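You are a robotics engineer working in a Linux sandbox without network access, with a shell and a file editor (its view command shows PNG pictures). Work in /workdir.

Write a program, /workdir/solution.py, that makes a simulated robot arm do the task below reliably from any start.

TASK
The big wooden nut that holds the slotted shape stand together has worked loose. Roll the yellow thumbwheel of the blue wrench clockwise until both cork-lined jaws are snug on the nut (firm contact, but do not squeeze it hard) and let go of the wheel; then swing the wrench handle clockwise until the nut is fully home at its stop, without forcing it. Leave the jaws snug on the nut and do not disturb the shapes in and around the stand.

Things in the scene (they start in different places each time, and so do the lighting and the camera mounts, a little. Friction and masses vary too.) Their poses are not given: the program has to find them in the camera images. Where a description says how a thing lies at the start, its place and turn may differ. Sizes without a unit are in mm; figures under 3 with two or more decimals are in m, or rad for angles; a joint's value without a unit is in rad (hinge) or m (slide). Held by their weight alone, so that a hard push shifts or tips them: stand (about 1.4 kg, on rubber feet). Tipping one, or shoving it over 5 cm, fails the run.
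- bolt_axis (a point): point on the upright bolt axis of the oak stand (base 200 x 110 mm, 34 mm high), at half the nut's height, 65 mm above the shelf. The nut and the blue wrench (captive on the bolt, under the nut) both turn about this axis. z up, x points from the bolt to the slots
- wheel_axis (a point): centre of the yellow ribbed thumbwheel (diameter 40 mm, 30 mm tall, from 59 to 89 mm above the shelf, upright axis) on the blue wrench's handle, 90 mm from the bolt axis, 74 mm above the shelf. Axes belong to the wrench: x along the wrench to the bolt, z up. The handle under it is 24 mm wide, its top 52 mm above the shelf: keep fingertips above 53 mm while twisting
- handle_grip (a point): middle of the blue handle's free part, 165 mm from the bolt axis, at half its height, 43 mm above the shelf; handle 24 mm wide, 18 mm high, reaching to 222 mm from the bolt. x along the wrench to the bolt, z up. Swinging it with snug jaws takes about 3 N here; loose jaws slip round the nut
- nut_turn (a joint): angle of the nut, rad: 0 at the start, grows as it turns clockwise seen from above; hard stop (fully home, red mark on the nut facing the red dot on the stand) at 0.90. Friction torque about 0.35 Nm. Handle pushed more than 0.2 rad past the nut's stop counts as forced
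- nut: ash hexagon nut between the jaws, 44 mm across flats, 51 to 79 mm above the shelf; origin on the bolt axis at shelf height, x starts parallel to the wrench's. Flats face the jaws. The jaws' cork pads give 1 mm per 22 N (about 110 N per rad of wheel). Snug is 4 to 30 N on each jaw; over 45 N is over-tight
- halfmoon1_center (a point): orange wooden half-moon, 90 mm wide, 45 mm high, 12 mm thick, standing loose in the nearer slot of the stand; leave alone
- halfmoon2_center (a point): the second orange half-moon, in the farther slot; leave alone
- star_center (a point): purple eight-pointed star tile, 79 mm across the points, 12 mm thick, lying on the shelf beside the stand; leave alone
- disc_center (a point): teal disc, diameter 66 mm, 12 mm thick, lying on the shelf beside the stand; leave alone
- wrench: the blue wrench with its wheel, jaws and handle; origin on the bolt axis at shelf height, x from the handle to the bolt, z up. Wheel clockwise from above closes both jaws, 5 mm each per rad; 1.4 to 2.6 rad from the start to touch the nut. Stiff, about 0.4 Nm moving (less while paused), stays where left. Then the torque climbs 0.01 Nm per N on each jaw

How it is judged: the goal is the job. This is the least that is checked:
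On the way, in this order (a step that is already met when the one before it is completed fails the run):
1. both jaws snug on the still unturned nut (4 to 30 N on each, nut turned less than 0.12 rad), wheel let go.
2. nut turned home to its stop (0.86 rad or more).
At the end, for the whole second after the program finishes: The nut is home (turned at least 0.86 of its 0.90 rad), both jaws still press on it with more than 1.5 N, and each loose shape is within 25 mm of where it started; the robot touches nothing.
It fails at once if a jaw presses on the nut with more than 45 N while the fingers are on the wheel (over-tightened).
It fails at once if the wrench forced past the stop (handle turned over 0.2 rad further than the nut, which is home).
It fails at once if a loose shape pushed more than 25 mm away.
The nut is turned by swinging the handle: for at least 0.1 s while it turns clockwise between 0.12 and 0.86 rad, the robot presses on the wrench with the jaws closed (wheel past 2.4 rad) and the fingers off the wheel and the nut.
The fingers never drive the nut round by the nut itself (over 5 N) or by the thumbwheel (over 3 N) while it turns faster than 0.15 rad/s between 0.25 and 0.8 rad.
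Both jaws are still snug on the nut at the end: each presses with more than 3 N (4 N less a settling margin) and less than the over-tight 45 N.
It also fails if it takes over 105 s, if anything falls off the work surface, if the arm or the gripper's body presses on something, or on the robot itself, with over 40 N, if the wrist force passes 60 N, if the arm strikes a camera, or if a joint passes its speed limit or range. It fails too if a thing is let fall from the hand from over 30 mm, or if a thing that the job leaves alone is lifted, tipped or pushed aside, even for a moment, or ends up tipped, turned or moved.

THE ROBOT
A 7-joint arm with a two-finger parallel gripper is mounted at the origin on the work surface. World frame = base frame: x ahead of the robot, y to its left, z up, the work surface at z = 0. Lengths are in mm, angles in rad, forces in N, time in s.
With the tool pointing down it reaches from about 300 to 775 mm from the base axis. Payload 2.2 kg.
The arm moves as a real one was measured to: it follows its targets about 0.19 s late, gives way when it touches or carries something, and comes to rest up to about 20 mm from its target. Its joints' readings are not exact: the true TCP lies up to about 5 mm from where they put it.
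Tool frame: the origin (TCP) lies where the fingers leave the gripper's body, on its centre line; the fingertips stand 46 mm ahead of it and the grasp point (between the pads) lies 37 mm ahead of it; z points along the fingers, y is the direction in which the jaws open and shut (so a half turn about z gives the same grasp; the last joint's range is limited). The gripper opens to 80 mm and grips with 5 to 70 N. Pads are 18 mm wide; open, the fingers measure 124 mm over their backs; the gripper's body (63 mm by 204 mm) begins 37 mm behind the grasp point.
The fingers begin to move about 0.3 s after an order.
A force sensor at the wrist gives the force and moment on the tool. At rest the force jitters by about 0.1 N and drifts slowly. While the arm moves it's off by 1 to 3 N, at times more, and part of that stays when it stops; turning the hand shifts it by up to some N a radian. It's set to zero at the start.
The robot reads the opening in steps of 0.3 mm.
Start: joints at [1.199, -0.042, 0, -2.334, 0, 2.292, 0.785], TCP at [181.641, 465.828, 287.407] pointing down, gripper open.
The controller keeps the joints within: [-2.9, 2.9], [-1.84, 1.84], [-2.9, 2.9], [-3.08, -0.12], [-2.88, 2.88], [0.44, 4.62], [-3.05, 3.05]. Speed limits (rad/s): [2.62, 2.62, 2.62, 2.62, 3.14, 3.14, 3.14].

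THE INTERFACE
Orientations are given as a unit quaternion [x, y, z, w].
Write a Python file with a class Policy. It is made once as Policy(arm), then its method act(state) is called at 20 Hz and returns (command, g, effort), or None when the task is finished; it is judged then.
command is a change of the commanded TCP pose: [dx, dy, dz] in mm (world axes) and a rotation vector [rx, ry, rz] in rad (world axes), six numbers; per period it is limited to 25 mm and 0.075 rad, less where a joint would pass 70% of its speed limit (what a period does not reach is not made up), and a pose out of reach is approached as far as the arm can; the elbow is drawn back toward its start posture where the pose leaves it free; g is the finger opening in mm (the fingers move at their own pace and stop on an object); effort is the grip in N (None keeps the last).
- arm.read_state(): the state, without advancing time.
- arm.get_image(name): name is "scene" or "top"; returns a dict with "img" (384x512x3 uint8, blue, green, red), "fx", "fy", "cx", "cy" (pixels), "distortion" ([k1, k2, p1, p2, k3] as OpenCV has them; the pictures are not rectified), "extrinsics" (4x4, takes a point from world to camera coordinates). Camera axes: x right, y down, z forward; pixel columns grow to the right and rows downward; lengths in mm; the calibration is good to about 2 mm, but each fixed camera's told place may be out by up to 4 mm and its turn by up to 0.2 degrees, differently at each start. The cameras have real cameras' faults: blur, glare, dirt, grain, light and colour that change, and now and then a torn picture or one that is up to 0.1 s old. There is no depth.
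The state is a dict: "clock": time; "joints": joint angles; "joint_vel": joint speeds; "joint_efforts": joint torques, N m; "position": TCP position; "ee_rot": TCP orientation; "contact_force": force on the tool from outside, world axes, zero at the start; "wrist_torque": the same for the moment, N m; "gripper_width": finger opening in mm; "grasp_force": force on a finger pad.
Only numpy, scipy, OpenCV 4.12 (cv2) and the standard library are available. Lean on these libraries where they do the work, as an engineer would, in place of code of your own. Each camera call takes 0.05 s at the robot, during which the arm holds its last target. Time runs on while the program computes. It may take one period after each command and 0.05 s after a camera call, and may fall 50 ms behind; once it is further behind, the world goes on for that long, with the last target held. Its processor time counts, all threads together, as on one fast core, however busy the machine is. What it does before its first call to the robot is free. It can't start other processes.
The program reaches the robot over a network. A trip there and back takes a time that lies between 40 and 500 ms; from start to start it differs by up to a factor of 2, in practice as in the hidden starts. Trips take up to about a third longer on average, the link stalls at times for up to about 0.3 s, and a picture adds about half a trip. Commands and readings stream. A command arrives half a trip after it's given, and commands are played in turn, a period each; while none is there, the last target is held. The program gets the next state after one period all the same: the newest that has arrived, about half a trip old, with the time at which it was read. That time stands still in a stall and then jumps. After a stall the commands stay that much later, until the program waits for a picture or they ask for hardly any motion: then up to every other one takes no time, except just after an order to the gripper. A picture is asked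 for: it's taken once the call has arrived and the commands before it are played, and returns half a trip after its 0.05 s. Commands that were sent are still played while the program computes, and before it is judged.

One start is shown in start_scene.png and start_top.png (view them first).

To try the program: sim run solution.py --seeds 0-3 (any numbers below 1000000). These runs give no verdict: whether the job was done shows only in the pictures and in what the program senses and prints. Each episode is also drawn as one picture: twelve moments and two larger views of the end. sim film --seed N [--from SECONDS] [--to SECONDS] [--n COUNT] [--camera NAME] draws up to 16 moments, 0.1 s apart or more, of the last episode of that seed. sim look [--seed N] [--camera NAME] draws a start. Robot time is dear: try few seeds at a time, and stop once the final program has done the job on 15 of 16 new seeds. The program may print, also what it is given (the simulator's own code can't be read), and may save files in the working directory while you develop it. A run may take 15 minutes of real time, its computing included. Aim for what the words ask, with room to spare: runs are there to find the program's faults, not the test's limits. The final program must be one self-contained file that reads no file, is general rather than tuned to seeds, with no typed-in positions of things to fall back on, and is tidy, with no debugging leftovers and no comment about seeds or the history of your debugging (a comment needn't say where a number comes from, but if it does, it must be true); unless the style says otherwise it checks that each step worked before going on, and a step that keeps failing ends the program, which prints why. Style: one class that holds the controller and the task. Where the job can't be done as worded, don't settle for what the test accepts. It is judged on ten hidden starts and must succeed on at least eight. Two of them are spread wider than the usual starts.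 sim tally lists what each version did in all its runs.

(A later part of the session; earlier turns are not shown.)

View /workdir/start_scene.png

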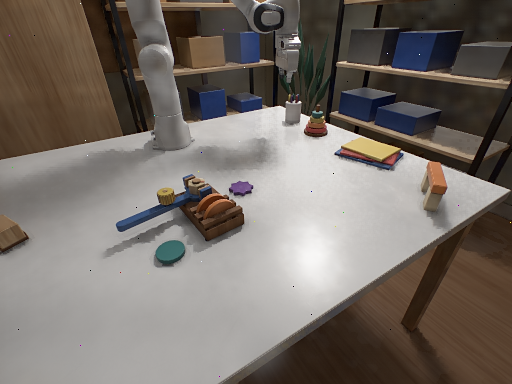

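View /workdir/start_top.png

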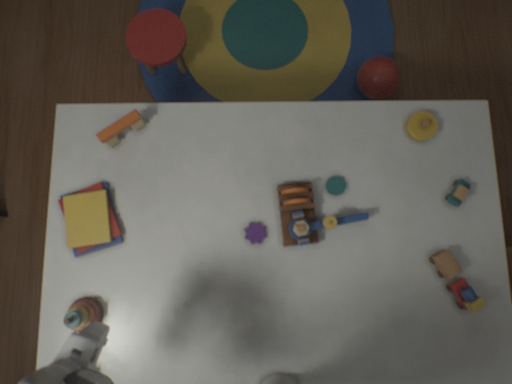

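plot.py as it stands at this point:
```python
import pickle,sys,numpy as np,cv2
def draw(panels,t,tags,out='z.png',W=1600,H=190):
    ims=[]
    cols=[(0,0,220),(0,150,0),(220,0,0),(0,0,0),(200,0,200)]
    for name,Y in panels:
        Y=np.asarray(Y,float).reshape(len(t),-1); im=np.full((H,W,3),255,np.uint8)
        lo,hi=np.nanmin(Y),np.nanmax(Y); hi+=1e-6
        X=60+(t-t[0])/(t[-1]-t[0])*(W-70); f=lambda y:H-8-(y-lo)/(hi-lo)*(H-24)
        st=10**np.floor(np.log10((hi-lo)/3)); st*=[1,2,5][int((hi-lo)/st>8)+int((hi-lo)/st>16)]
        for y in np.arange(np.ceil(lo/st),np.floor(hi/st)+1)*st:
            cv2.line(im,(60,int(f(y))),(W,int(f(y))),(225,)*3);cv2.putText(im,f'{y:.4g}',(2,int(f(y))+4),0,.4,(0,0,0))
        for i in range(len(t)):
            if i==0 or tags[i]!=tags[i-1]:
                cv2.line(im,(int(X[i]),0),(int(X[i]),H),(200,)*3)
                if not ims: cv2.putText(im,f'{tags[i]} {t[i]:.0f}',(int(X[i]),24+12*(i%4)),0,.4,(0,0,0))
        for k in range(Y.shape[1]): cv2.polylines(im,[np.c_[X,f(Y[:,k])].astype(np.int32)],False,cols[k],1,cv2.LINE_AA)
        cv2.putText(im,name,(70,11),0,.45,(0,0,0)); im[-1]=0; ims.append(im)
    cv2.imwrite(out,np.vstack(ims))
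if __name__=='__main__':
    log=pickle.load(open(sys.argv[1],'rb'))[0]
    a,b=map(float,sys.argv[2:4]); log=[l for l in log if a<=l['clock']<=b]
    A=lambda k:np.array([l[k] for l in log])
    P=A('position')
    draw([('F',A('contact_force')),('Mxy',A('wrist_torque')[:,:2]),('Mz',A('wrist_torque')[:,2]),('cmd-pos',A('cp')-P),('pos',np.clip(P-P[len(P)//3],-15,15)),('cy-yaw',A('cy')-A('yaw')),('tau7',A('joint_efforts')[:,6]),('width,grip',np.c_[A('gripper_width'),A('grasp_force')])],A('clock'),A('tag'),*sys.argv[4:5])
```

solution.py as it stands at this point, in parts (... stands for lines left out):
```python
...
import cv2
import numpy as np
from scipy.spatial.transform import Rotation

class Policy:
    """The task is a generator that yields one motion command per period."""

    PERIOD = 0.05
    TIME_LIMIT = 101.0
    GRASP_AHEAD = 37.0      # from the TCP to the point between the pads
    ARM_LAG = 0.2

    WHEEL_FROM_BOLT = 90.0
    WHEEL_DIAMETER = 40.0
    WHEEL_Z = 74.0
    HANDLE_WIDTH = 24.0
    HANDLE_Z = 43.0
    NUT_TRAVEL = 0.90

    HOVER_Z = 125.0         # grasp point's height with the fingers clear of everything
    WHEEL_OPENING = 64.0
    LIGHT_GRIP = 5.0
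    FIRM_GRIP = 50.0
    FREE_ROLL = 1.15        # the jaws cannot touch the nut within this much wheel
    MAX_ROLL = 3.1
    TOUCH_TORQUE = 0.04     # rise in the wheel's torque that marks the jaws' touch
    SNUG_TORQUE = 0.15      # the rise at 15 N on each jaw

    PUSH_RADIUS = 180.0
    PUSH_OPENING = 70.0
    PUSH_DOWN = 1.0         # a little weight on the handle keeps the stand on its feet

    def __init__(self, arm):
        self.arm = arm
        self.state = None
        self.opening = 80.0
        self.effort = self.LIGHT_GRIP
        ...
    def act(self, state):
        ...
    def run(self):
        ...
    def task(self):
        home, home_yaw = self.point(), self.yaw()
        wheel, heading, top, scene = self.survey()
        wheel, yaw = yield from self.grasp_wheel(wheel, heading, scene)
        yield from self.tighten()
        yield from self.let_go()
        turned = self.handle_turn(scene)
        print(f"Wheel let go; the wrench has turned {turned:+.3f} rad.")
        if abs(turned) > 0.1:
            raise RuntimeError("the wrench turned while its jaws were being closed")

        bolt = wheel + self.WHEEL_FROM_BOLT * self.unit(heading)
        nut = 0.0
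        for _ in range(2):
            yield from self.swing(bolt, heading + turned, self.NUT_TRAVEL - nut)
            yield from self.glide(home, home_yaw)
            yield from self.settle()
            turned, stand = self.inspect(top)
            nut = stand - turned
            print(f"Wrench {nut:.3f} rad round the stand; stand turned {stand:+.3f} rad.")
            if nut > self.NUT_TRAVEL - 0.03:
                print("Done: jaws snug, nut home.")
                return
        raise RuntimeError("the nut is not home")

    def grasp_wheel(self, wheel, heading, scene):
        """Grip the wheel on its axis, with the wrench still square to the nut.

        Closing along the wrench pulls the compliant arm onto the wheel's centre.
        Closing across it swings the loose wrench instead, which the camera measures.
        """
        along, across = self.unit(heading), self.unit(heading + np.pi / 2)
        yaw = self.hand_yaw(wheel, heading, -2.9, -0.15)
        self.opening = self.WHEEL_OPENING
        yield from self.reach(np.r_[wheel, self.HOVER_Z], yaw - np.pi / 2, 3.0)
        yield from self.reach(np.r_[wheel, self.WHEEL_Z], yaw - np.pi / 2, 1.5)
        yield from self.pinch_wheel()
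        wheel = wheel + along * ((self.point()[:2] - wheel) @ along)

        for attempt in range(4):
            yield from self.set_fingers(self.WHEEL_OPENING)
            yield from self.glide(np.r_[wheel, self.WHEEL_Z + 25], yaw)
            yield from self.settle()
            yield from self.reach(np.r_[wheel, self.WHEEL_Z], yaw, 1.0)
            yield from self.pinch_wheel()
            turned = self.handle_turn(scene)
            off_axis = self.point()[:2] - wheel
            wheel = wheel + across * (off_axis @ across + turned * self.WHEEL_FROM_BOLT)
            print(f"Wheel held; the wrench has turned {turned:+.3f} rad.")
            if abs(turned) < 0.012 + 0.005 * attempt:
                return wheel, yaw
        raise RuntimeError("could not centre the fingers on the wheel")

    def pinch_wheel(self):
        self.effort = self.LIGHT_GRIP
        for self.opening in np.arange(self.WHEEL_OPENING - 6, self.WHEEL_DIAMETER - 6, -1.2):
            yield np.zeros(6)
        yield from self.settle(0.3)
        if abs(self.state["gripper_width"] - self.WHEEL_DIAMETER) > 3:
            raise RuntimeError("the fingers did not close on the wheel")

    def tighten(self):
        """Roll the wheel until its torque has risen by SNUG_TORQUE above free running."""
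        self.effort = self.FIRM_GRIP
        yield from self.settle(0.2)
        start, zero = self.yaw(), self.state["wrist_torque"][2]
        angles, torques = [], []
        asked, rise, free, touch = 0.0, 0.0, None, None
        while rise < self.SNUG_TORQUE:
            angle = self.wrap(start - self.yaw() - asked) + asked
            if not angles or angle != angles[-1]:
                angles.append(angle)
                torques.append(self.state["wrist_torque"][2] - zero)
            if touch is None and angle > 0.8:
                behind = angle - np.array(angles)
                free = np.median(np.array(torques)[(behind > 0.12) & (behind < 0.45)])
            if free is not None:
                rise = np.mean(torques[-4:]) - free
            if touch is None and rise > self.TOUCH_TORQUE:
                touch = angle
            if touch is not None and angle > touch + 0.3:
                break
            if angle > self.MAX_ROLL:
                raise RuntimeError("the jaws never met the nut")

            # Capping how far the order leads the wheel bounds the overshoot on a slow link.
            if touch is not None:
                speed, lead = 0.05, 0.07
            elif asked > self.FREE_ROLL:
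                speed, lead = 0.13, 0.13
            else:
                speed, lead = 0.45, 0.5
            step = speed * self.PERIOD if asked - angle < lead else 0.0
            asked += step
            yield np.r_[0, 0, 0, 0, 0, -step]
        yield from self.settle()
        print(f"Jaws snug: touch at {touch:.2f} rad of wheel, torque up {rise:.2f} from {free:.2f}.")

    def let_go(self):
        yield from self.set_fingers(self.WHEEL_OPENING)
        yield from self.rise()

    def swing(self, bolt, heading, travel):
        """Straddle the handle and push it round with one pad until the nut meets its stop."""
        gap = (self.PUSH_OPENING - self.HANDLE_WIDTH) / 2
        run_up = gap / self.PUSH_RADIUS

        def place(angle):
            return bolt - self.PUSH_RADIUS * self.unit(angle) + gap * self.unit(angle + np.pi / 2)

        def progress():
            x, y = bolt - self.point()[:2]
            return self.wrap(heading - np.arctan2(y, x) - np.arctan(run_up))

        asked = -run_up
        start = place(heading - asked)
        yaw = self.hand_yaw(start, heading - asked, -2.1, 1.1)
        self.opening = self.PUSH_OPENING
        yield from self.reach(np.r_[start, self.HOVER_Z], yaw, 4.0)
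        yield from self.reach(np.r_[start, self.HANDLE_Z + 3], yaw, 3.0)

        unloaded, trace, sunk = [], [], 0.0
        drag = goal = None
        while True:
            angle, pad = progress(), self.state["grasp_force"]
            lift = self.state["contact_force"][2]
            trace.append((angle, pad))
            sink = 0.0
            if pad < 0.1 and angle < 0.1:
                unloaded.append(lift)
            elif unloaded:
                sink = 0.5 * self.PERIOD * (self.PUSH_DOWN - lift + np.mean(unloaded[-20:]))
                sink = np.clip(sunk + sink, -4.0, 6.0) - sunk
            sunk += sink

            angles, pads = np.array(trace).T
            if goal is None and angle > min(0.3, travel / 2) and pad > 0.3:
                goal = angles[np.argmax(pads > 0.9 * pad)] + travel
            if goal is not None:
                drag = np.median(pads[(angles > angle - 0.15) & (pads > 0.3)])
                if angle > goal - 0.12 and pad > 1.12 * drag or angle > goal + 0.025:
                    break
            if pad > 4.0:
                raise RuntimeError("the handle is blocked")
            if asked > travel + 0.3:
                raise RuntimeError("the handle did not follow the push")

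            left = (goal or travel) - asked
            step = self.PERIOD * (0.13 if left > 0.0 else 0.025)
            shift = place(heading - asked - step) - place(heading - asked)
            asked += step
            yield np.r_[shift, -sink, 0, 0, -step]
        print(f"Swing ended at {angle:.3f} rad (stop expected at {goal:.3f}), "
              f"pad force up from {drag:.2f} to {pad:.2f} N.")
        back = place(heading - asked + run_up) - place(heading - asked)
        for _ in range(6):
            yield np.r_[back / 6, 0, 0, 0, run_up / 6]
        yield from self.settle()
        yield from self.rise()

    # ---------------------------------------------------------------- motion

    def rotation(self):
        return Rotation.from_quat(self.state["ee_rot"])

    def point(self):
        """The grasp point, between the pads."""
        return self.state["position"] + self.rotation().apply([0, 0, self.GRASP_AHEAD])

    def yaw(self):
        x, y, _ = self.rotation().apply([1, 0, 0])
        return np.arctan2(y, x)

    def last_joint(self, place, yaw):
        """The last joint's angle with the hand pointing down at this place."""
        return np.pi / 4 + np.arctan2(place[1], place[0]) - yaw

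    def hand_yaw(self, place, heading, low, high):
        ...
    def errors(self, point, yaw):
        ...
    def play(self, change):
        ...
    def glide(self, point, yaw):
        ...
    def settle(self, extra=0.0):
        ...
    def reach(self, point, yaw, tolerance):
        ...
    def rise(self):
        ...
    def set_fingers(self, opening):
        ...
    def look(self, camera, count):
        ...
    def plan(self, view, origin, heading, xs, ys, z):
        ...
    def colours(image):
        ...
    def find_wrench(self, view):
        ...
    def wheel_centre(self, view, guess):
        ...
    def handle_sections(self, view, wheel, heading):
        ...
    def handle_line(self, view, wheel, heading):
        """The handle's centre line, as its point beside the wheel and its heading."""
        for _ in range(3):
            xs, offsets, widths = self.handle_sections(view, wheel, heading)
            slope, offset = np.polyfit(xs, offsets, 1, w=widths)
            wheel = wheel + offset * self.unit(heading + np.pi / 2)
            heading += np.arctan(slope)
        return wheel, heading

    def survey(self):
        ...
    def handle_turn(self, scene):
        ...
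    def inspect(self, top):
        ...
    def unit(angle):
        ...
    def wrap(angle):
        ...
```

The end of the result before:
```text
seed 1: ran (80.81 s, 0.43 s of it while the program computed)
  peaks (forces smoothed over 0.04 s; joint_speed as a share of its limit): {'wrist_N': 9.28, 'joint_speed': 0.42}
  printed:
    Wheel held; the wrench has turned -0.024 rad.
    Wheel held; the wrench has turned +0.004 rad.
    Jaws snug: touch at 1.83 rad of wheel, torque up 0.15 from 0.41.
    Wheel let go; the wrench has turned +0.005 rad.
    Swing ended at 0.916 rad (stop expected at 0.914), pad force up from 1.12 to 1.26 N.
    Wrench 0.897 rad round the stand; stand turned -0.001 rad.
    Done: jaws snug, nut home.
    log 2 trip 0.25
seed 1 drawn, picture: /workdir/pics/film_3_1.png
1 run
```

```bash
cd /workdir; sed -i "s/('tau7',A('joint_efforts')\[:,6\]),('width,grip',np.c_\[A('gripper_width'),A('grasp_force')\])/('pad',np.minimum(A('grasp_force'),6)),('width',np.c_[A('gripper_width'),A('g')])/; s/P=A('position')/P=A('position');Q=A('point')/; s/np.clip(P-P\[len(P)\/\/3\],-15,15)/np.clip(Q-Q[len(P)*2\/\/3],-8,8)/" plot.py; python3 plot.py data/run2.pkl 5 48 z.png;python3 plot.py data/run2.pkl 48 78 z2.png
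```

View /workdir/z.png

View /workdir/z2.png

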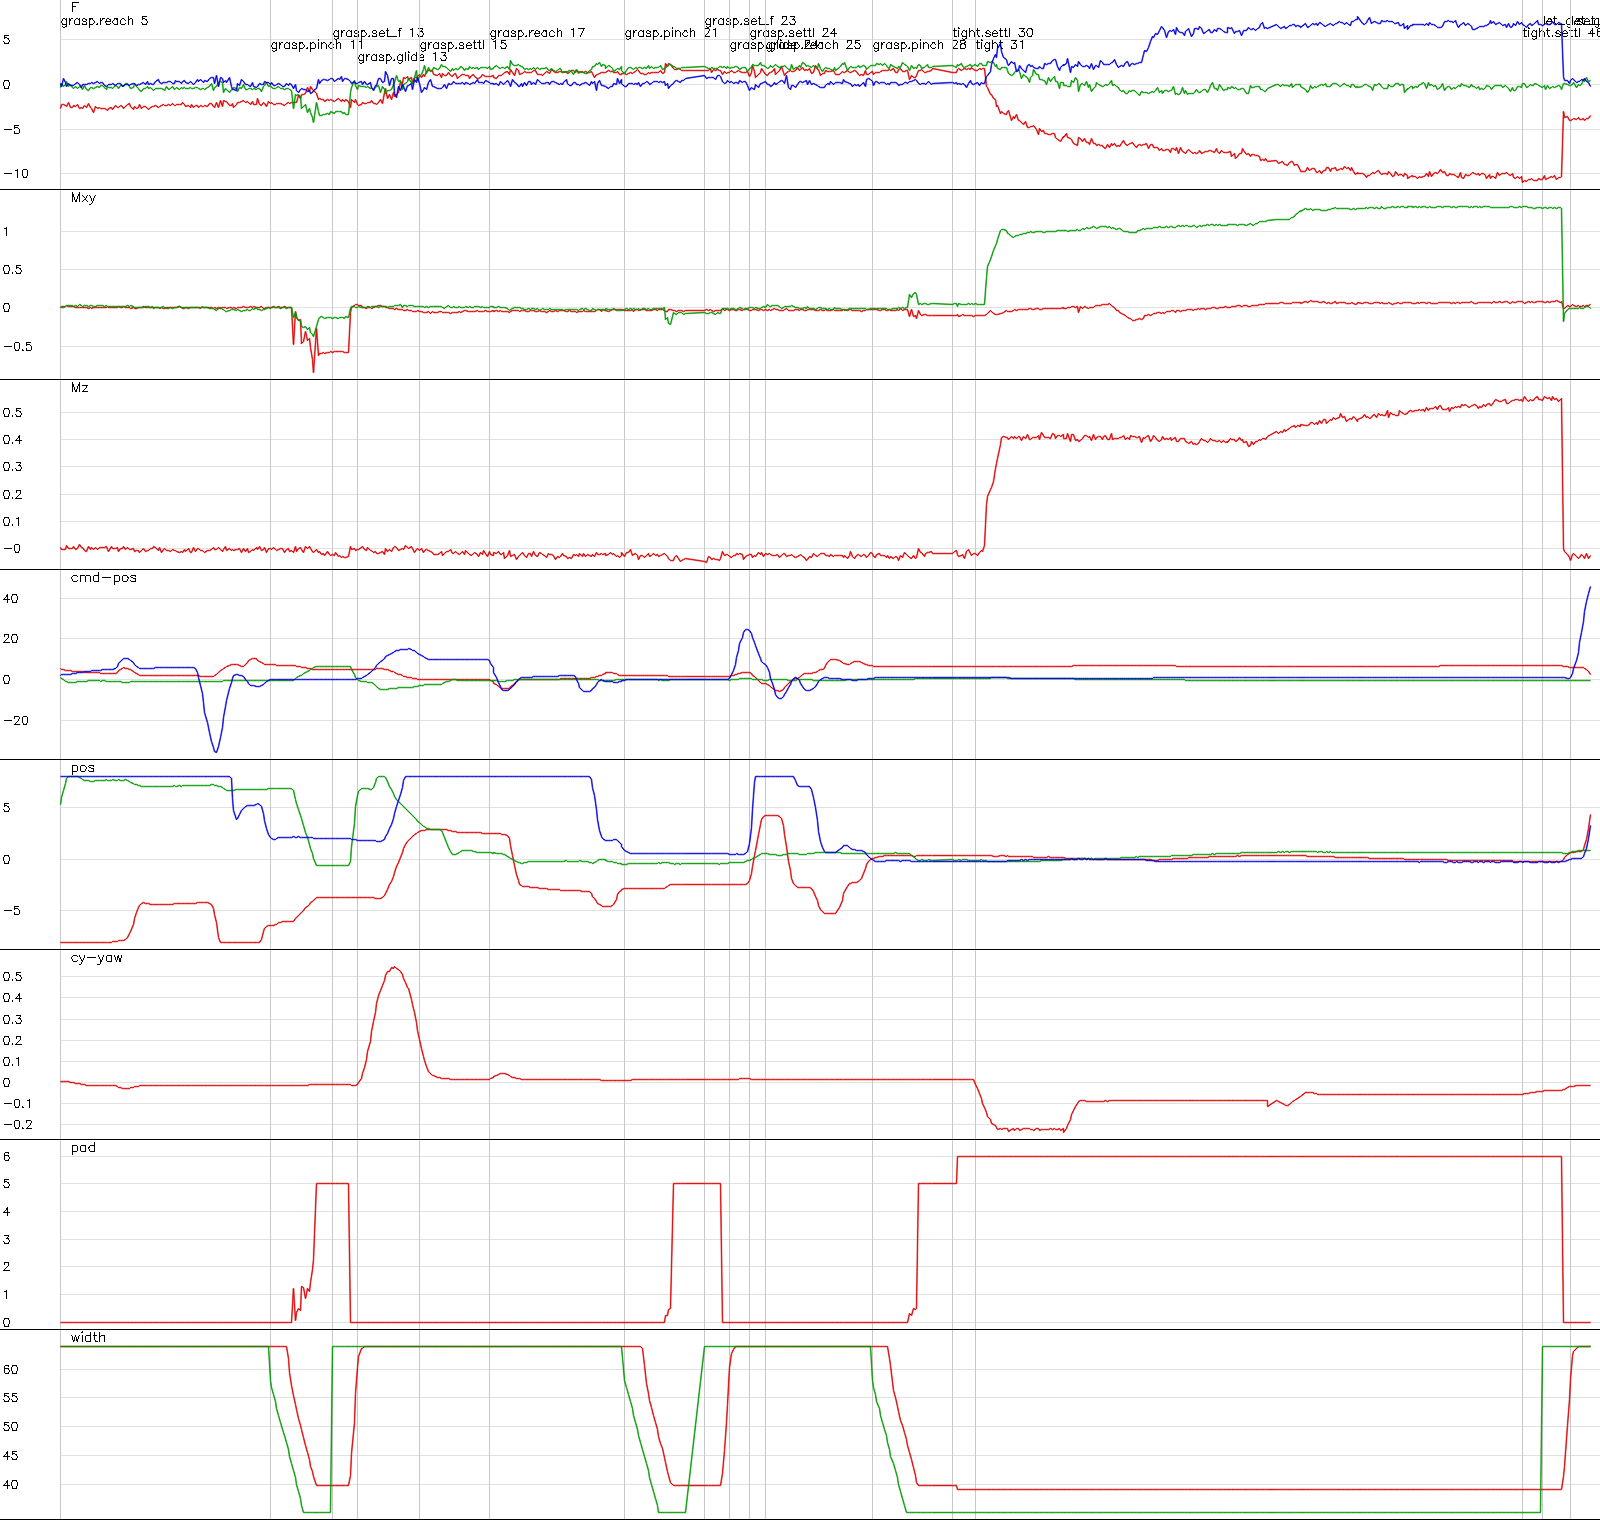

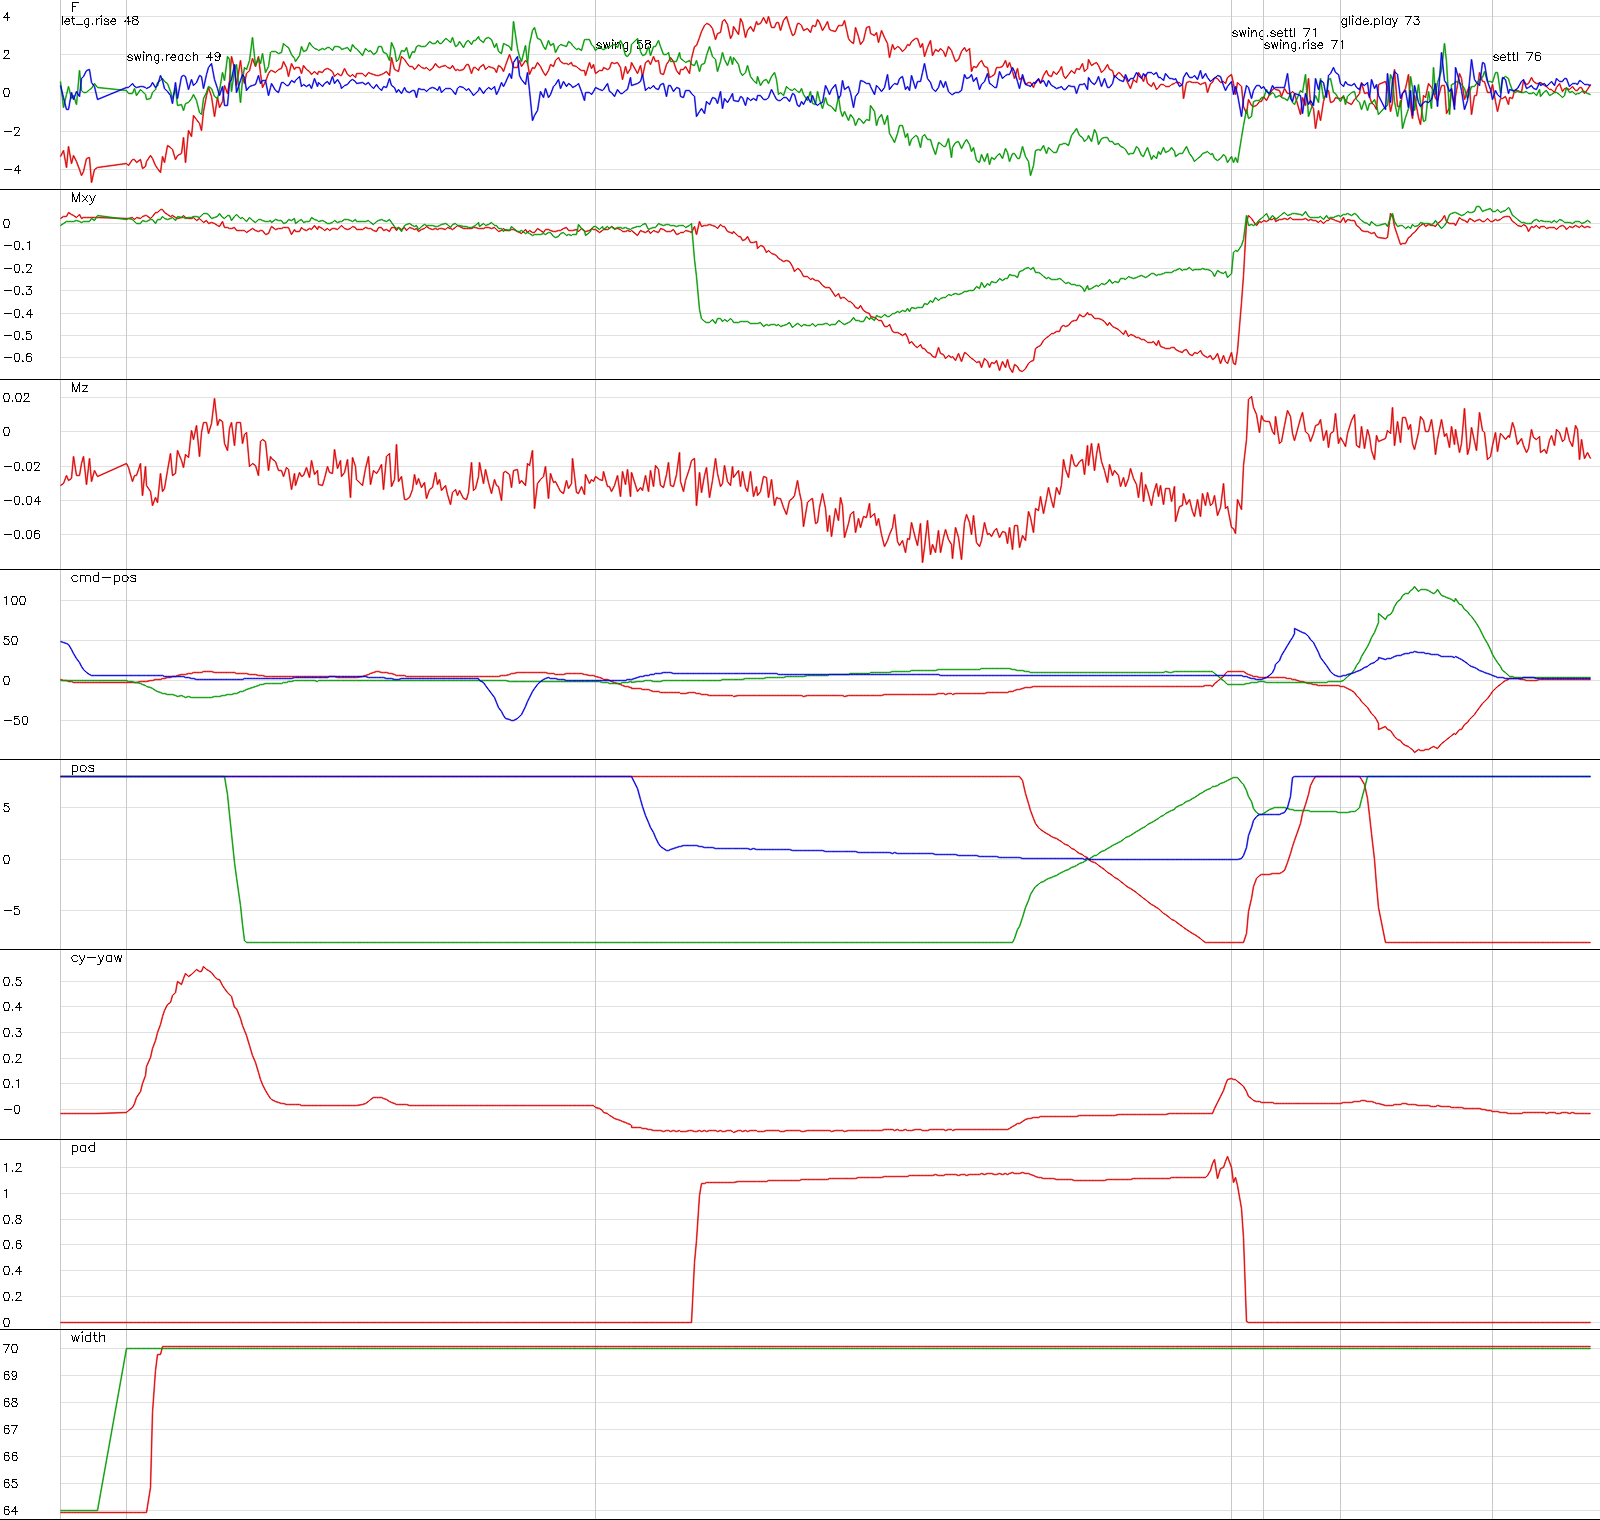

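```bash
cd /workdir; cat > a3.py <<'E'
import pickle,sys,numpy as np
from scipy.spatial.transform import Rotation as R
np.set_printoptions(precision=3,suppress=True,linewidth=200)
log,pics=pickle.load(open(sys.argv[1],'rb'))
L=[l for l in log if l['tag'] in('tight','roll','slow')]
i0=log.index(L[0]) if 0 else [i for i,l in enumerate(log) if l is L[0]][0]
y0=L[0]['yaw']
for k,l in enumerate(log[i0:i0+len(L)+50]):
    if 4<k<22 or k%5==0: print(l['tag'],round(l['clock'],2),round(y0-l['yaw'],3),round(l['joint_vel'][6],3),l['wrist_torque'],l['contact_force'],l.get('point'),l['gripper_width'],round(l['grasp_force'],2))
E
python3 a3.py data/run2.pkl
```

```text
tight 30.74 0.0 0.0 [-0.101  0.052 -0.016] [1.508 2.215 0.089] [649.919  -8.27   73.388] 39.168 50.0
tight 30.98 0.0 -0.002 [-0.103  0.046  0.01 ] [1.757 2.059 0.112] [649.913  -8.273  73.379] 39.168 50.0
tight 31.04 0.002 -0.002 [-0.089  0.402  0.16 ] [-0.286  2.143  0.858] [649.907  -8.328  73.371] 39.168 50.0
tight 31.08 0.005 -0.001 [-0.076  0.546  0.19 ] [-0.37   2.593  0.999] [649.89   -8.368  73.346] 39.168 50.01
tight 31.14 0.011 0.061 [-0.032  0.637  0.217] [-1.138  2.41   1.442] [649.887  -8.405  73.336] 39.168 50.01
tight 31.18 0.017 0.144 [-0.048  0.68   0.223] [-1.147  2.607  2.263] [649.883  -8.406  73.325] 39.168 50.02
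tight 31.23 0.033 0.252 [-0.072  0.752  0.247] [-1.587  2.423  2.901] [649.873  -8.398  73.306] 39.168 50.02
tight 31.29 0.052 0.311 [-0.092  0.814  0.292] [-1.665  2.046  3.289] [649.87   -8.4    73.305] 39.168 50.02
tight 31.32 0.064 0.332 [-0.088  0.846  0.313] [-2.479  2.17   2.996] [649.879  -8.412  73.308] 39.168 50.02
tight 31.36 0.077 0.347 [-0.085  0.893  0.331] [-2.318  1.81   4.017] [649.881  -8.418  73.32 ] 39.168 50.02
tight 31.43 0.106 0.364 [-0.069  1.011  0.382] [-3.202  1.634  4.594] [649.884  -8.428  73.32 ] 39.168 50.01
tight 31.48 0.123 0.374 [-0.068  1.027  0.407] [-3.028  1.921  3.614] [649.902  -8.417  73.351] 39.168 50.01
tight 31.53 0.148 0.388 [-0.059  1.027  0.411] [-3.208  1.894  2.993] [649.897  -8.417  73.36 ] 39.168 50.01
tight 31.59 0.173 0.398 [-0.036  1.019  0.406] [-3.325  1.829  2.784] [649.878  -8.419  73.367] 39.168 50.01
tight 31.64 0.195 0.404 [-0.052  0.98   0.407] [-3.012  1.498  2.339] [649.883  -8.397  73.399] 39.168 50.0
tight 31.66 0.202 0.405 [-0.049  0.98   0.402] [-2.968  1.213  2.081] [649.877  -8.404  73.407] 39.168 50.0
tight 31.73 0.236 0.41 [-0.047  0.933  0.41 ] [-4.043  1.003  2.569] [649.87   -8.411  73.443] 39.168 50.0
tight 31.79 0.262 0.412 [-0.029  0.929  0.404] [-3.581  1.058  2.297] [649.874  -8.389  73.464] 39.168 50.0
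tight 31.98 0.344 0.417 [-0.016  0.957  0.411] [-4.068  1.439  2.073] [649.847  -8.397  73.476] 39.168 50.0
tight 32.24 0.464 0.422 [-0.01   0.985  0.4  ] [-4.774  0.26   2.184] [649.816  -8.393  73.505] 39.168 49.99
tight 32.49 0.576 0.426 [-0.009  0.996  0.416] [-5.542  1.109  1.728] [649.766  -8.39   73.508] 39.168 49.99
tight 32.73 0.685 0.43 [-0.01   1.005  0.409] [-5.535 -0.044  2.192] [649.773  -8.32   73.524] 39.168 49.99
tight 32.98 0.797 0.433 [-0.002  1.006  0.403] [-5.884  0.303  2.798] [649.765  -8.281  73.549] 39.168 49.99
tight 33.21 0.899 0.434 [-0.001  1.016  0.405] [-5.915 -0.075  2.124] [649.705  -8.258  73.555] 39.168 49.99
tight 33.48 1.022 0.436 [0.021 1.018 0.419] [-6.631  0.261  1.872] [649.63   -8.199  73.572] 39.168 49.99
tight 33.74 1.103 0.111 [-0.001  1.037  0.403] [-6.426  0.102  1.957] [649.594  -8.164  73.58 ] 39.168 50.0
tight 33.99 1.131 0.129 [0.007 1.049 0.397] [-5.991 -0.763  2.327] [649.599  -8.149  73.583] 39.168 49.99
tight 34.24 1.164 0.136 [0.033 1.061 0.411] [-6.876 -0.078  2.61 ] [649.578  -8.142  73.564] 39.168 49.99
tight 34.49 1.198 0.135 [0.06  1.073 0.401] [-7.     0.087  2.236] [649.572  -8.158  73.565] 39.168 49.99
tight 34.73 1.231 0.136 [-0.03   1.039  0.404] [-6.816 -0.4    1.905] [649.572  -8.105  73.566] 39.168 50.0
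tight 34.99 1.266 0.133 [-0.124  0.996  0.408] [-6.781 -1.038  2.602] [649.564  -8.043  73.557] 39.168 49.99
tight 35.24 1.299 0.139 [-0.147  0.988  0.407] [-7.061 -0.856  2.31 ] [649.564  -7.97   73.556] 39.168 50.0
tight 35.48 1.331 0.138 [-0.104  1.031  0.405] [-6.71  -0.946  3.764] [649.533  -7.969  73.508] 39.168 49.99
tight 35.74 1.365 0.138 [-0.069  1.054  0.415] [-7.071 -0.869  5.286] [649.485  -7.956  73.403] 39.168 50.0
tight 35.99 1.397 0.138 [-0.056  1.057  0.41 ] [-7.344 -1.055  6.342] [649.518  -7.91   73.372] 39.168 50.0
tight 36.23 1.429 0.137 [-0.034  1.071  0.396] [-7.208 -0.734  5.861] [649.587  -7.859  73.379] 39.168 50.0
tight 36.49 1.462 0.136 [-0.047  1.069  0.405] [-7.09  -0.964  5.778] [649.656  -7.828  73.368] 39.168 50.0
tight 36.71 1.49 0.136 [-0.026  1.073  0.386] [-7.228 -1.009  6.277] [649.702  -7.792  73.371] 39.168 50.0
tight 36.99 1.527 0.135 [-0.012  1.073  0.386] [-7.602 -0.872  6.164] [649.748  -7.727  73.366] 39.168 50.0
tight 37.24 1.56 0.134 [-0.008  1.089  0.39 ] [-7.508 -0.868  5.977] [649.777  -7.711  73.35 ] 39.168 50.0
tight 37.48 1.591 0.134 [-0.002  1.093  0.393] [-7.163 -0.512  5.899] [649.816  -7.676  73.356] 39.168 50.0
tight 37.74 1.625 0.133 [0.017 1.084 0.388] [-7.654 -0.621  5.755] [649.845  -7.639  73.349] 39.168 50.0
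tight 37.99 1.657 0.134 [0.022 1.095 0.398] [-7.736 -0.476  5.727] [649.88   -7.612  73.36 ] 39.168 50.0
tight 38.23 1.688 0.133 [0.019 1.088 0.399] [-7.212 -0.45   5.726] [649.889  -7.584  73.336] 39.168 50.0
tight 38.49 1.722 0.132 [0.037 1.099 0.392] [-7.788 -0.329  6.069] [649.912  -7.546  73.348] 39.168 50.0
tight 38.74 1.754 0.131 [0.043 1.136 0.395] [-8.492 -0.532  6.63 ] [649.924  -7.533  73.339] 39.168 50.0
tight 38.92 1.777 0.13 [0.054 1.144 0.41 ] [-8.605 -0.425  6.213] [649.925  -7.524  73.342] 39.168 50.0
tight 39.24 1.813 0.045 [0.055 1.154 0.421] [-8.867  0.004  6.5  ] [649.929  -7.483  73.35 ] 39.168 50.0
tight 39.49 1.827 0.104 [0.056 1.153 0.438] [-9.056 -0.122  6.312] [649.926  -7.492  73.354] 39.168 50.0
tight 39.73 1.855 0.127 [0.066 1.219 0.445] [-8.991 -0.067  6.425] [649.915  -7.459  73.338] 39.168 50.0
tight 39.99 1.888 0.115 [0.079 1.298 0.451] [-9.672 -0.553  6.789] [649.89   -7.476  73.355] 39.168 50.0
tight 40.24 1.899 0.025 [0.085 1.294 0.456] [-9.433 -0.223  6.696] [649.839  -7.478  73.348] 39.168 50.0
tight 40.49 1.901 0.033 [0.079 1.279 0.473] [-9.647 -0.177  6.604] [649.816  -7.501  73.328] 39.168 50.0
tight 40.72 1.909 0.053 [0.064 1.305 0.471] [-9.34  -0.053  6.711] [649.813  -7.511  73.338] 39.168 50.0
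tight 40.98 1.919 0.036 [0.067 1.308 0.494] [-9.362 -0.254  6.948] [649.768  -7.521  73.323] 39.168 50.0
tight 41.24 1.927 0.038 [0.062 1.295 0.475] [-9.595 -0.355  6.527] [649.745  -7.54   73.32 ] 39.168 50.0
tight 41.46 1.936 0.04 [0.07  1.306 0.475] [-9.968 -0.375  7.63 ] [649.721  -7.529  73.313] 39.168 50.0
tight 41.73 1.944 0.034 [0.074 1.309 0.483] [-10.157  -0.174   7.103] [649.704  -7.535  73.326] 39.168 50.0
tight 41.98 1.952 0.04 [0.075 1.314 0.482] [-9.777 -0.175  6.953] [649.66   -7.544  73.302] 39.168 50.0
tight 42.23 1.961 0.036 [0.062 1.308 0.489] [-9.975 -0.419  7.012] [649.623  -7.546  73.296] 39.168 50.0
tight 42.48 1.969 0.031 [0.063 1.315 0.493] [-10.12   -0.074   6.809] [649.62   -7.541  73.313] 39.168 50.0
tight 42.73 1.977 0.043 [0.068 1.335 0.494] [-10.301   0.023   6.74 ] [649.601  -7.559  73.316] 39.168 50.0
tight 42.98 1.986 0.033 [0.057 1.325 0.502] [-10.152  -0.194   6.542] [649.566  -7.561  73.299] 39.168 50.0
tight 43.23 1.993 0.031 [0.067 1.31  0.507] [-10.346   0.03    6.677] [649.562  -7.571  73.313] 39.168 50.0
tight 43.48 2.001 0.039 [0.071 1.329 0.513] [-9.735 -0.174  6.849] [649.547  -7.563  73.304] 39.168 50.0
tight 43.73 2.008 0.038 [0.077 1.324 0.519] [-9.889 -0.436  6.32 ] [649.524  -7.568  73.294] 39.168 50.0
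tight 43.99 2.017 0.037 [0.068 1.33  0.519] [-10.189  -0.233   7.108] [649.488  -7.563  73.298] 39.168 50.0
tight 44.23 2.024 0.033 [0.078 1.315 0.517] [-10.324  -0.339   6.765] [649.479  -7.585  73.297] 39.168 50.0
tight 44.49 2.032 0.03 [0.069 1.327 0.53 ] [-10.032  -0.108   6.589] [649.468  -7.58   73.304] 39.168 50.01
tight 44.74 2.04 0.029 [0.063 1.323 0.527] [-9.998 -0.219  6.087] [649.452  -7.584  73.295] 39.168 50.01
tight 44.98 2.047 0.027 [0.068 1.328 0.528] [-9.994 -0.618  6.446] [649.433  -7.573  73.289] 39.168 50.01
tight 45.23 2.054 0.026 [0.059 1.32  0.523] [-10.246  -0.623   6.779] [649.428  -7.583  73.299] 39.168 50.01
tight 45.48 2.062 0.026 [0.074 1.32  0.541] [-9.919 -0.137  6.642] [649.415  -7.58   73.298] 39.168 50.01
tight 45.73 2.069 0.026 [0.06  1.327 0.54 ] [-10.143  -0.777   6.335] [649.4    -7.569  73.295] 39.168 50.01
tight 45.98 2.077 0.026 [0.079 1.325 0.542] [-10.494  -0.265   6.661] [649.398  -7.571  73.296] 39.168 50.01
tight.settl 46.24 2.084 0.026 [0.084 1.312 0.539] [-10.599  -0.213   6.633] [649.384  -7.568  73.299] 39.168 50.01
tight.settl 46.49 2.091 0.027 [0.082 1.31  0.559] [-10.715  -0.068   7.145] [649.371  -7.575  73.294] 39.168 50.01
let_g.set_f 46.73 2.095 0.007 [0.078 1.31  0.556] [-10.593  -0.601   6.768] [649.358  -7.579  73.284] 39.168 50.01
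let_g.set_f 46.99 2.096 0.006 [0.087 1.318 0.546] [-10.142  -0.324   6.694] [649.363  -7.577  73.291] 39.168 50.01
let_g.set_f 47.24 2.101 0.153 [-0.008 -0.18   0.   ] [-2.999  0.128  0.89 ] [649.582  -7.615  73.333] 41.31 0.0
let_g.rise 47.49 2.118 0.019 [ 0.041 -0.002 -0.022] [-3.897  0.008  0.659] [650.246  -7.49   73.616] 62.424 0.0
let_g.rise 47.73 2.12 0.003 [ 0.019 -0.006 -0.022] [-3.911 -0.017  0.538] [650.306  -7.361  73.659] 63.95399999999999 0.0
let_g.rise 47.98 2.12 0.0 [ 0.047 -0.01  -0.024] [-3.472  0.457 -0.204] [653.846  -7.378  76.815] 63.95399999999999 0.0
let_g.rise 48.24 2.12 0.001 [ 0.039  0.008 -0.027] [-3.68  -0.286  0.03 ] [658.469  -7.274  96.596] 63.95399999999999 0.0
let_g.rise 48.48 2.12 0.002 [ 0.024  0.009 -0.014] [-4.116  0.043  0.852] [659.706  -7.151 122.144] 63.95399999999999 0.0
```

```bash
cd /workdir; cat solution.py hook.py > exp2.py; cat >> exp2.py <<'E'
    def turn(s,a,v):
        n=int(abs(a)/v/.05)
        for _ in range(n): yield np.r_[0,0,0,0,0,-a/n]
    def pause(s,t):
        for _ in range(int(t*20)): yield np.zeros(6)
    def task(s):
        yield from s.ident()
    def ident(s):
        wheel, heading, top, scene = s.survey()
        yield from s.grasp_wheel(wheel, heading, scene)
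        s.effort=30; yield from s.pause(1)
        yield from s.turn(.6,.3); yield from s.pause(3)
        yield from s.turn(-.55,.3); yield from s.pause(1)
        s.effort=70
        yield from s.turn(.6,.3); yield from s.turn(.1,.03); yield from s.turn(.85,.4)
        yield from s.turn(.55,.1); yield from s.pause(5)
        yield from s.turn(-.9,.1); yield from s.pause(1)
        yield from s.turn(.9,.15); yield from s.pause(1)
        s.effort=20; yield from s.pause(2)
        yield from s.let_go()
E
sim run exp2.py --seeds 1
cat > a4.py <<'E'
import pickle,sys,numpy as np,cv2
log,pics=pickle.load(open(sys.argv[1],'rb'))
L=[l for l in log if l['tag'].startswith(('ident.turn','ident.pause'))]
a=L[0]['yaw']-np.array([l['yaw'] for l in L]);T=np.array([l['wrist_torque'][2] for l in L]);t=np.array([l['clock'] for l in L])
im=np.full((1300,1500,3),255,np.uint8)
f=lambda a,T:(int(60+a*640),int(420-T*650))
for x in np.arange(0,2.3,.1): cv2.line(im,f(x,-.6),f(x,.65),(220,)*3);cv2.putText(im,f'{x:.1f}',f(x,-.6),0,.45,(0,0,0))
for y in np.arange(-.6,.65,.1): cv2.line(im,f(0,y),f(2.3,y),(220,)*3);cv2.putText(im,f'{y:.1f}',f(-.08,y),0,.45,(0,0,0))
g=lambda i:(int(60+(t[i]-t[0])*1400/(t[-1]-t[0])),int(1080-T[i]*350))
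for i in range(1,len(a)):
    c=cv2.applyColorMap(np.uint8([[255*i/len(a)]]),cv2.COLORMAP_TURBO)[0,0].tolist()
    cv2.line(im,f(a[i-1],T[i-1]),f(a[i],T[i]),c,2);cv2.line(im,g(i-1),g(i),c,2)
cv2.imwrite('z.png',im)
E
python3 a4.py data/run3.pkl
```

View /workdir/z.png

```text
seed 1: ran (79.8 s, 0.27 s of it while the program computed)
  peaks (forces smoothed over 0.04 s; joint_speed as a share of its limit): {'wrist_N': 11.18, 'joint_speed': 0.39}
  printed:
    Wheel held; the wrench has turned -0.024 rad.
    Wheel held; the wrench has turned +0.004 rad.
    log 3 trip 0.23
seed 1 drawn, picture: /workdir/pics/film_4_1.png
1 run
```

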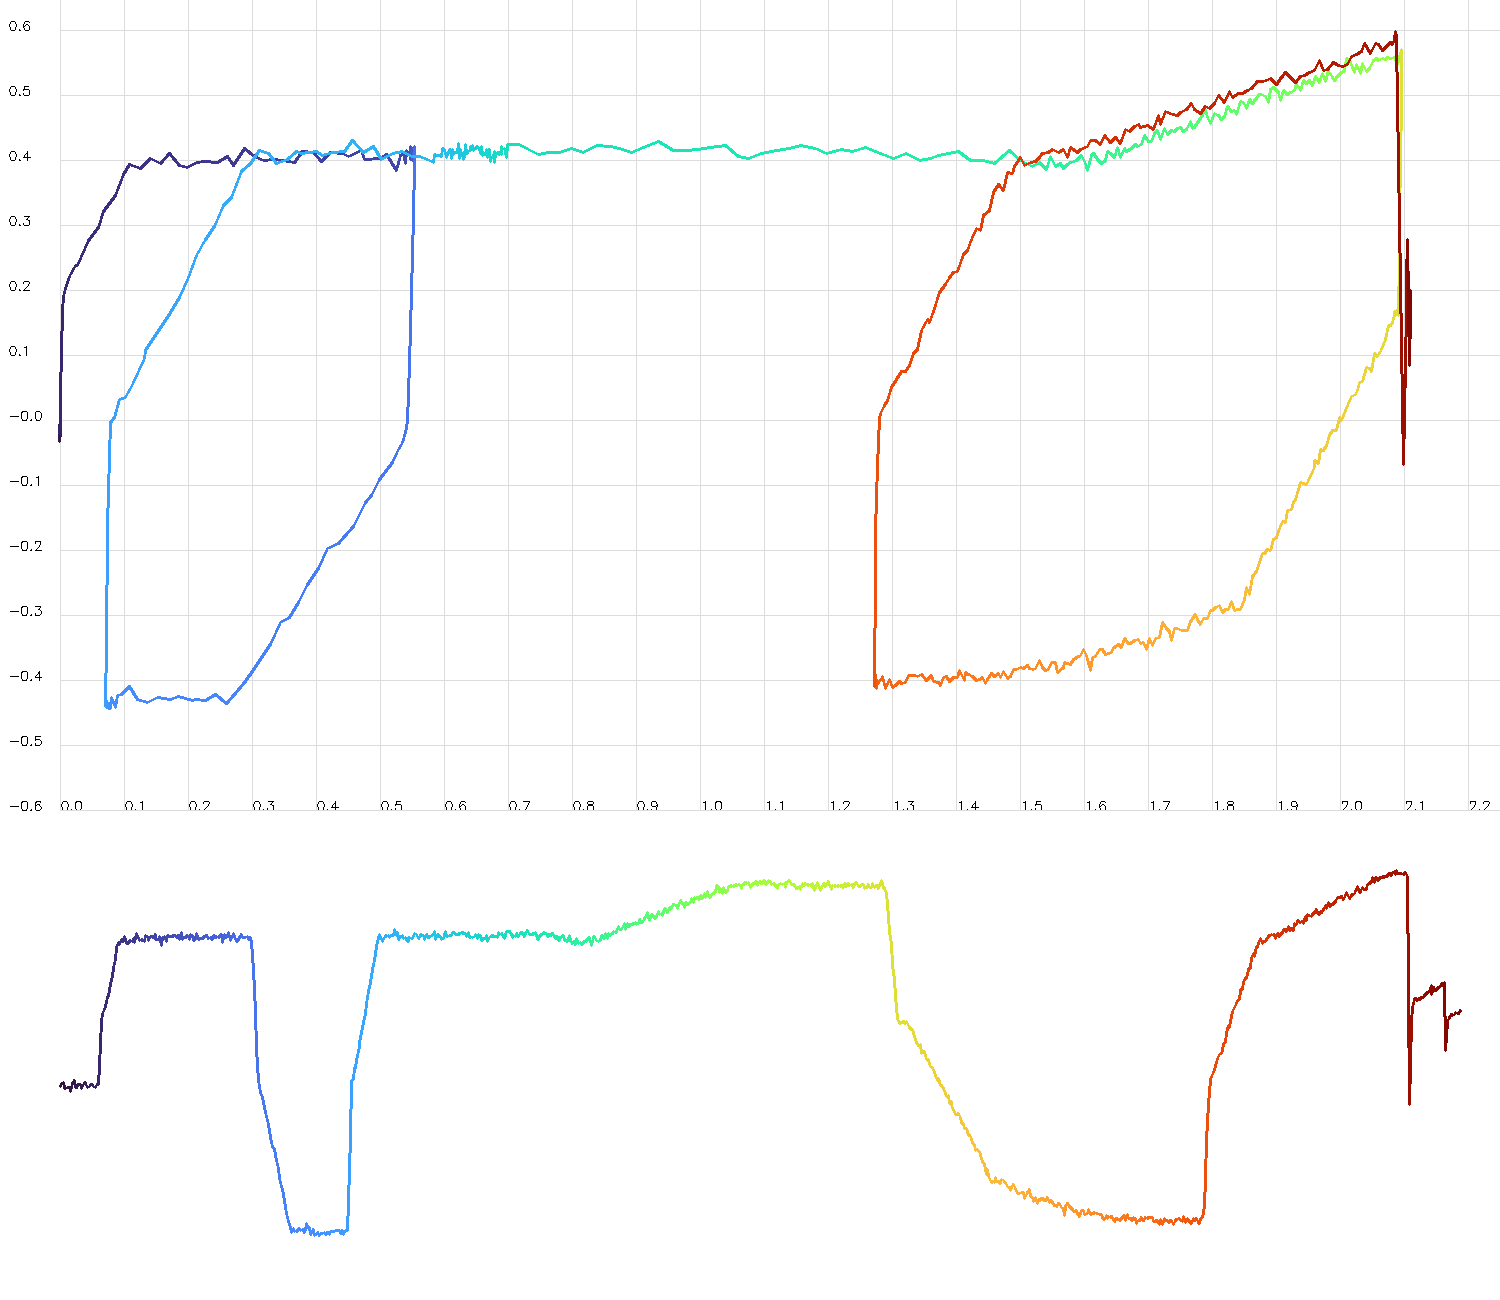

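```bash
cd /workdir; python3 - <<'E'
s=open('solution.py').read()
a=s.index('    def tighten'); b=s.index('    # ---------------------------------------------------------------- motion')
s=s[:a]+'''    def tighten(self):
        """Roll the wheel until its torque has risen by SNUG_TORQUE above free running.

        The drive is springy, so the torque tells the jaws' force better than the angle.
        """
        self.effort = self.FIRM_GRIP
        yield from self.settle(0.1)
        start, zero = self.yaw(), self.state["wrist_torque"][2]
        angles, torques = [], []
        asked, rise, free, touch = 0.0, 0.0, None, None
        while rise < self.SNUG_TORQUE:
            angle = self.wrap(start - self.yaw() - asked) + asked
            if not angles or angle != angles[-1]:
                angles.append(angle)
                torques.append(self.state["wrist_torque"][2] - zero)
            if touch is None and angle > 0.8:
                behind = angle - np.array(angles)
                free = np.median(np.array(torques)[(behind > 0.2) & (behind < 0.6)])
            if free is not None:
                rise = np.mean(torques[-4:]) - free
            if touch is None and rise > self.TOUCH_TORQUE:
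                touch = angle
            elif touch is not None and angle > touch + 0.3:
                if rise > 2 * self.TOUCH_TORQUE:
                    break
                touch = None
            if angle > self.MAX_ROLL:
                raise RuntimeError("the jaws never met the nut")

            # Capping how far the order leads the wheel bounds the overshoot on a slow link.
            if touch is not None:
                speed, lead = 0.07, 0.09
            elif asked > self.FREE_ROLL:
                speed, lead = 0.19, 0.17
            else:
                speed, lead = 0.5, 0.5
            step = speed * self.PERIOD if asked - angle < lead else 0.0
            asked += step
            yield np.r_[0, 0, 0, 0, 0, -step]

        yield from self.settle()
        held = []
        for _ in range(5):
            held.append(self.state["wrist_torque"][2] - zero)
            yield np.zeros(6)
        force = (np.mean(held) - free) / self.TORQUE_PER_NEWTON
        print(f"Wheel rolled {angle:.2f} rad; about {force:.0f} N on each jaw.")
        if not 4 < force < 30:
            raise RuntimeError("the jaws are not snug")

    def swing(self, bolt, heading, travel):
        """Straddle the handle and push it round with one pad until the nut meets its stop.

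        The stand holds little more than the nut's own drag, so the pad's friction is steered
        to press lightly down and not along the handle, and the stop is met at a creep.
        """
        gap = (self.PUSH_OPENING - self.HANDLE_WIDTH) / 2
        run_up = np.arctan(gap / self.PUSH_RADIUS)

        def place(swung):
            return (bolt - self.PUSH_RADIUS * self.unit(heading - swung)
                    + gap * self.unit(heading - swung + np.pi / 2))

        asked = -run_up
        yaw = self.hand_yaw(place(asked), heading - asked, -2.1, 1.1)
        self.opening = self.PUSH_OPENING
        yield from self.reach(np.r_[place(asked), self.HOVER_Z], yaw, 6.0)
        yield from self.reach(np.r_[place(asked), self.HANDLE_Z + 3], yaw, 4.0)

        unloaded, trace, given = [], [], np.zeros(2)
        speed, contact = self.SWING_SPEED, None
        while True:
            x, y = bolt - self.point()[:2]
            swung = self.wrap(heading - np.arctan2(y, x) - run_up)
            pad = self.state["grasp_force"]
            load = np.r_[self.state["wrist_torque"][:2], self.state["contact_force"][2]]
            if contact is None and pad > 0.3 and len(unloaded) > 5:
                contact = swung
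            give = np.zeros(2)
            if contact is None:
                unloaded.append(load)
            else:
                load -= np.median(unloaded[-20:], axis=0)
                inward = -load[:2] @ self.unit(heading - swung + np.pi / 2) / self.SENSOR_LEVER
                give = self.PERIOD * np.array([1.3 * inward, 0.8 * (load[2] - self.PUSH_DOWN)])
                give = np.clip(given + give, [-12, -6], [12, 4]) - given
                given += give

                trace.append((swung, pad))
                drag = np.median([force for at, force in trace if at > swung - 0.15])
                left = contact + travel - swung
                if left < 0.05 and swung > contact + 0.03 and pad > 1.1 * drag or left < -0.05:
                    break
                if left < 0.02 + self.SWING_SPEED * (self.trip + self.ARM_LAG):
                    speed = self.CREEP_SPEED
            if pad > 4.0:
                raise RuntimeError("the handle is blocked")
            if asked > (0.25 if contact is None else travel + 0.3):
                raise RuntimeError("the handle did not follow the push")

            step = speed * self.PERIOD
            shift = place(asked + step) - place(asked) + give[0] * self.unit(heading - swung)
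            asked += step
            yield np.r_[shift, give[1], 0, 0, -step]

        print(f"Handle swung {swung - contact:.3f} rad; pad force went from {drag:.2f} to {pad:.2f} N.")
        for _ in range(6):
            yield np.r_[place(asked - run_up) - place(asked), 0, 0, 0, run_up] / 6
        yield from self.settle()
        yield from self.rise()

'''+s[b:]
s=s.replace("FREE_ROLL = 1.15 ","FREE_ROLL = 1.3  ")
s=s.replace("SNUG_TORQUE = 0.15      # the rise at 15 N on each jaw","SNUG_TORQUE = 0.115     # the rise at which to stop rolling\n    TORQUE_PER_NEWTON = 0.01")
s=s.replace("    ARM_LAG = 0.2\n","    SENSOR_LEVER = 0.17     # wrist moment per N of sideways force on the pads\n    ARM_LAG = 0.2\n")
s=s.replace("PUSH_DOWN = 1.0         # a little weight on the handle keeps the stand on its feet","PUSH_DOWN = 1.5         # a little weight on the handle helps the stand's feet to hold\n    SWING_SPEED = 0.13\n    CREEP_SPEED = 0.025")
s=s.replace("        yield from self.let_go()\n","        yield from self.set_fingers(self.WHEEL_OPENING)\n        yield from self.rise()\n")
s=s.replace("        nut = 0.0\n        for _ in range(2):","        nut = max(-turned, 0.0)\n        for _ in range(2):")
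s=s.replace('''                return
        raise RuntimeError("the nut is not home")''','''                return
            if self.state["clock"] > self.TIME_LIMIT - 16:
                break
        raise RuntimeError("the nut is not home")''')
s=s.replace("wheel, yaw = yield from self.grasp_wheel","wheel = yield from self.grasp_wheel").replace("return wheel, yaw","return wheel")
s=s.replace("yaw - np.pi / 2, 3.0)","yaw - np.pi / 2, 4.0)").replace("yaw - np.pi / 2, 1.5)","yaw - np.pi / 2, 2.0)")
open('solution.py','w').write(s)
E
cat solution.py hook.py > dev.py; sim run dev.py --seeds 2-4
```

```text
seed 2: ran (77.81 s, 0.53 s of it while the program computed)
  peaks (forces smoothed over 0.04 s; joint_speed as a share of its limit): {'wrist_N': 9.55, 'joint_speed': 0.43}
  printed:
    Wheel held; the wrench has turned +0.022 rad.
    Wheel held; the wrench has turned +0.013 rad.
    Wheel rolled 2.46 rad; about 13 N on each jaw.
    Wheel let go; the wrench has turned +0.003 rad.
    Handle swung 0.916 rad; pad force went from 1.08 to 1.20 N.
    Wrench 0.915 rad round the stand; stand turned +0.000 rad.
    Done: jaws snug, nut home.
    log 6 trip 0.29
seed 3: ran (75.23 s, 0.44 s of it while the program computed)
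  peaks (forces smoothed over 0.04 s; joint_speed as a share of its limit): {'wrist_N': 7.32, 'joint_speed': 0.44}
  printed:
    Wheel held; the wrench has turned -0.001 rad.
    Wheel rolled 2.86 rad; about 13 N on each jaw.
    Wheel let go; the wrench has turned -0.014 rad.
    Handle swung 0.927 rad; pad force went from 1.06 to 1.18 N.
    Wrench 0.910 rad round the stand; stand turned -0.000 rad.
    Done: jaws snug, nut home.
    log 4 trip 0.32
seed 4: ran (73.4 s, 0.54 s of it while the program computed)
  peaks (forces smoothed over 0.04 s; joint_speed as a share of its limit): {'wrist_N': 9.45, 'joint_speed': 0.45}
  printed:
    Wheel held; the wrench has turned -0.046 rad.
    Wheel held; the wrench has turned +0.005 rad.
    Wheel rolled 2.08 rad; about 14 N on each jaw.
    Wheel let go; the wrench has turned +0.001 rad.
    Handle swung 0.912 rad; pad force went from 1.08 to 1.21 N.
    Wrench 0.913 rad round the stand; stand turned +0.000 rad.
    Done: jaws snug, nut home.
    log 5 trip 0.28
seed 2 drawn, picture: /workdir/pics/film_7_2.png
seed 3 drawn, picture: /workdir/pics/film_7_3.png
seed 4 drawn, picture: /workdir/pics/film_7_4.png
3 run
```

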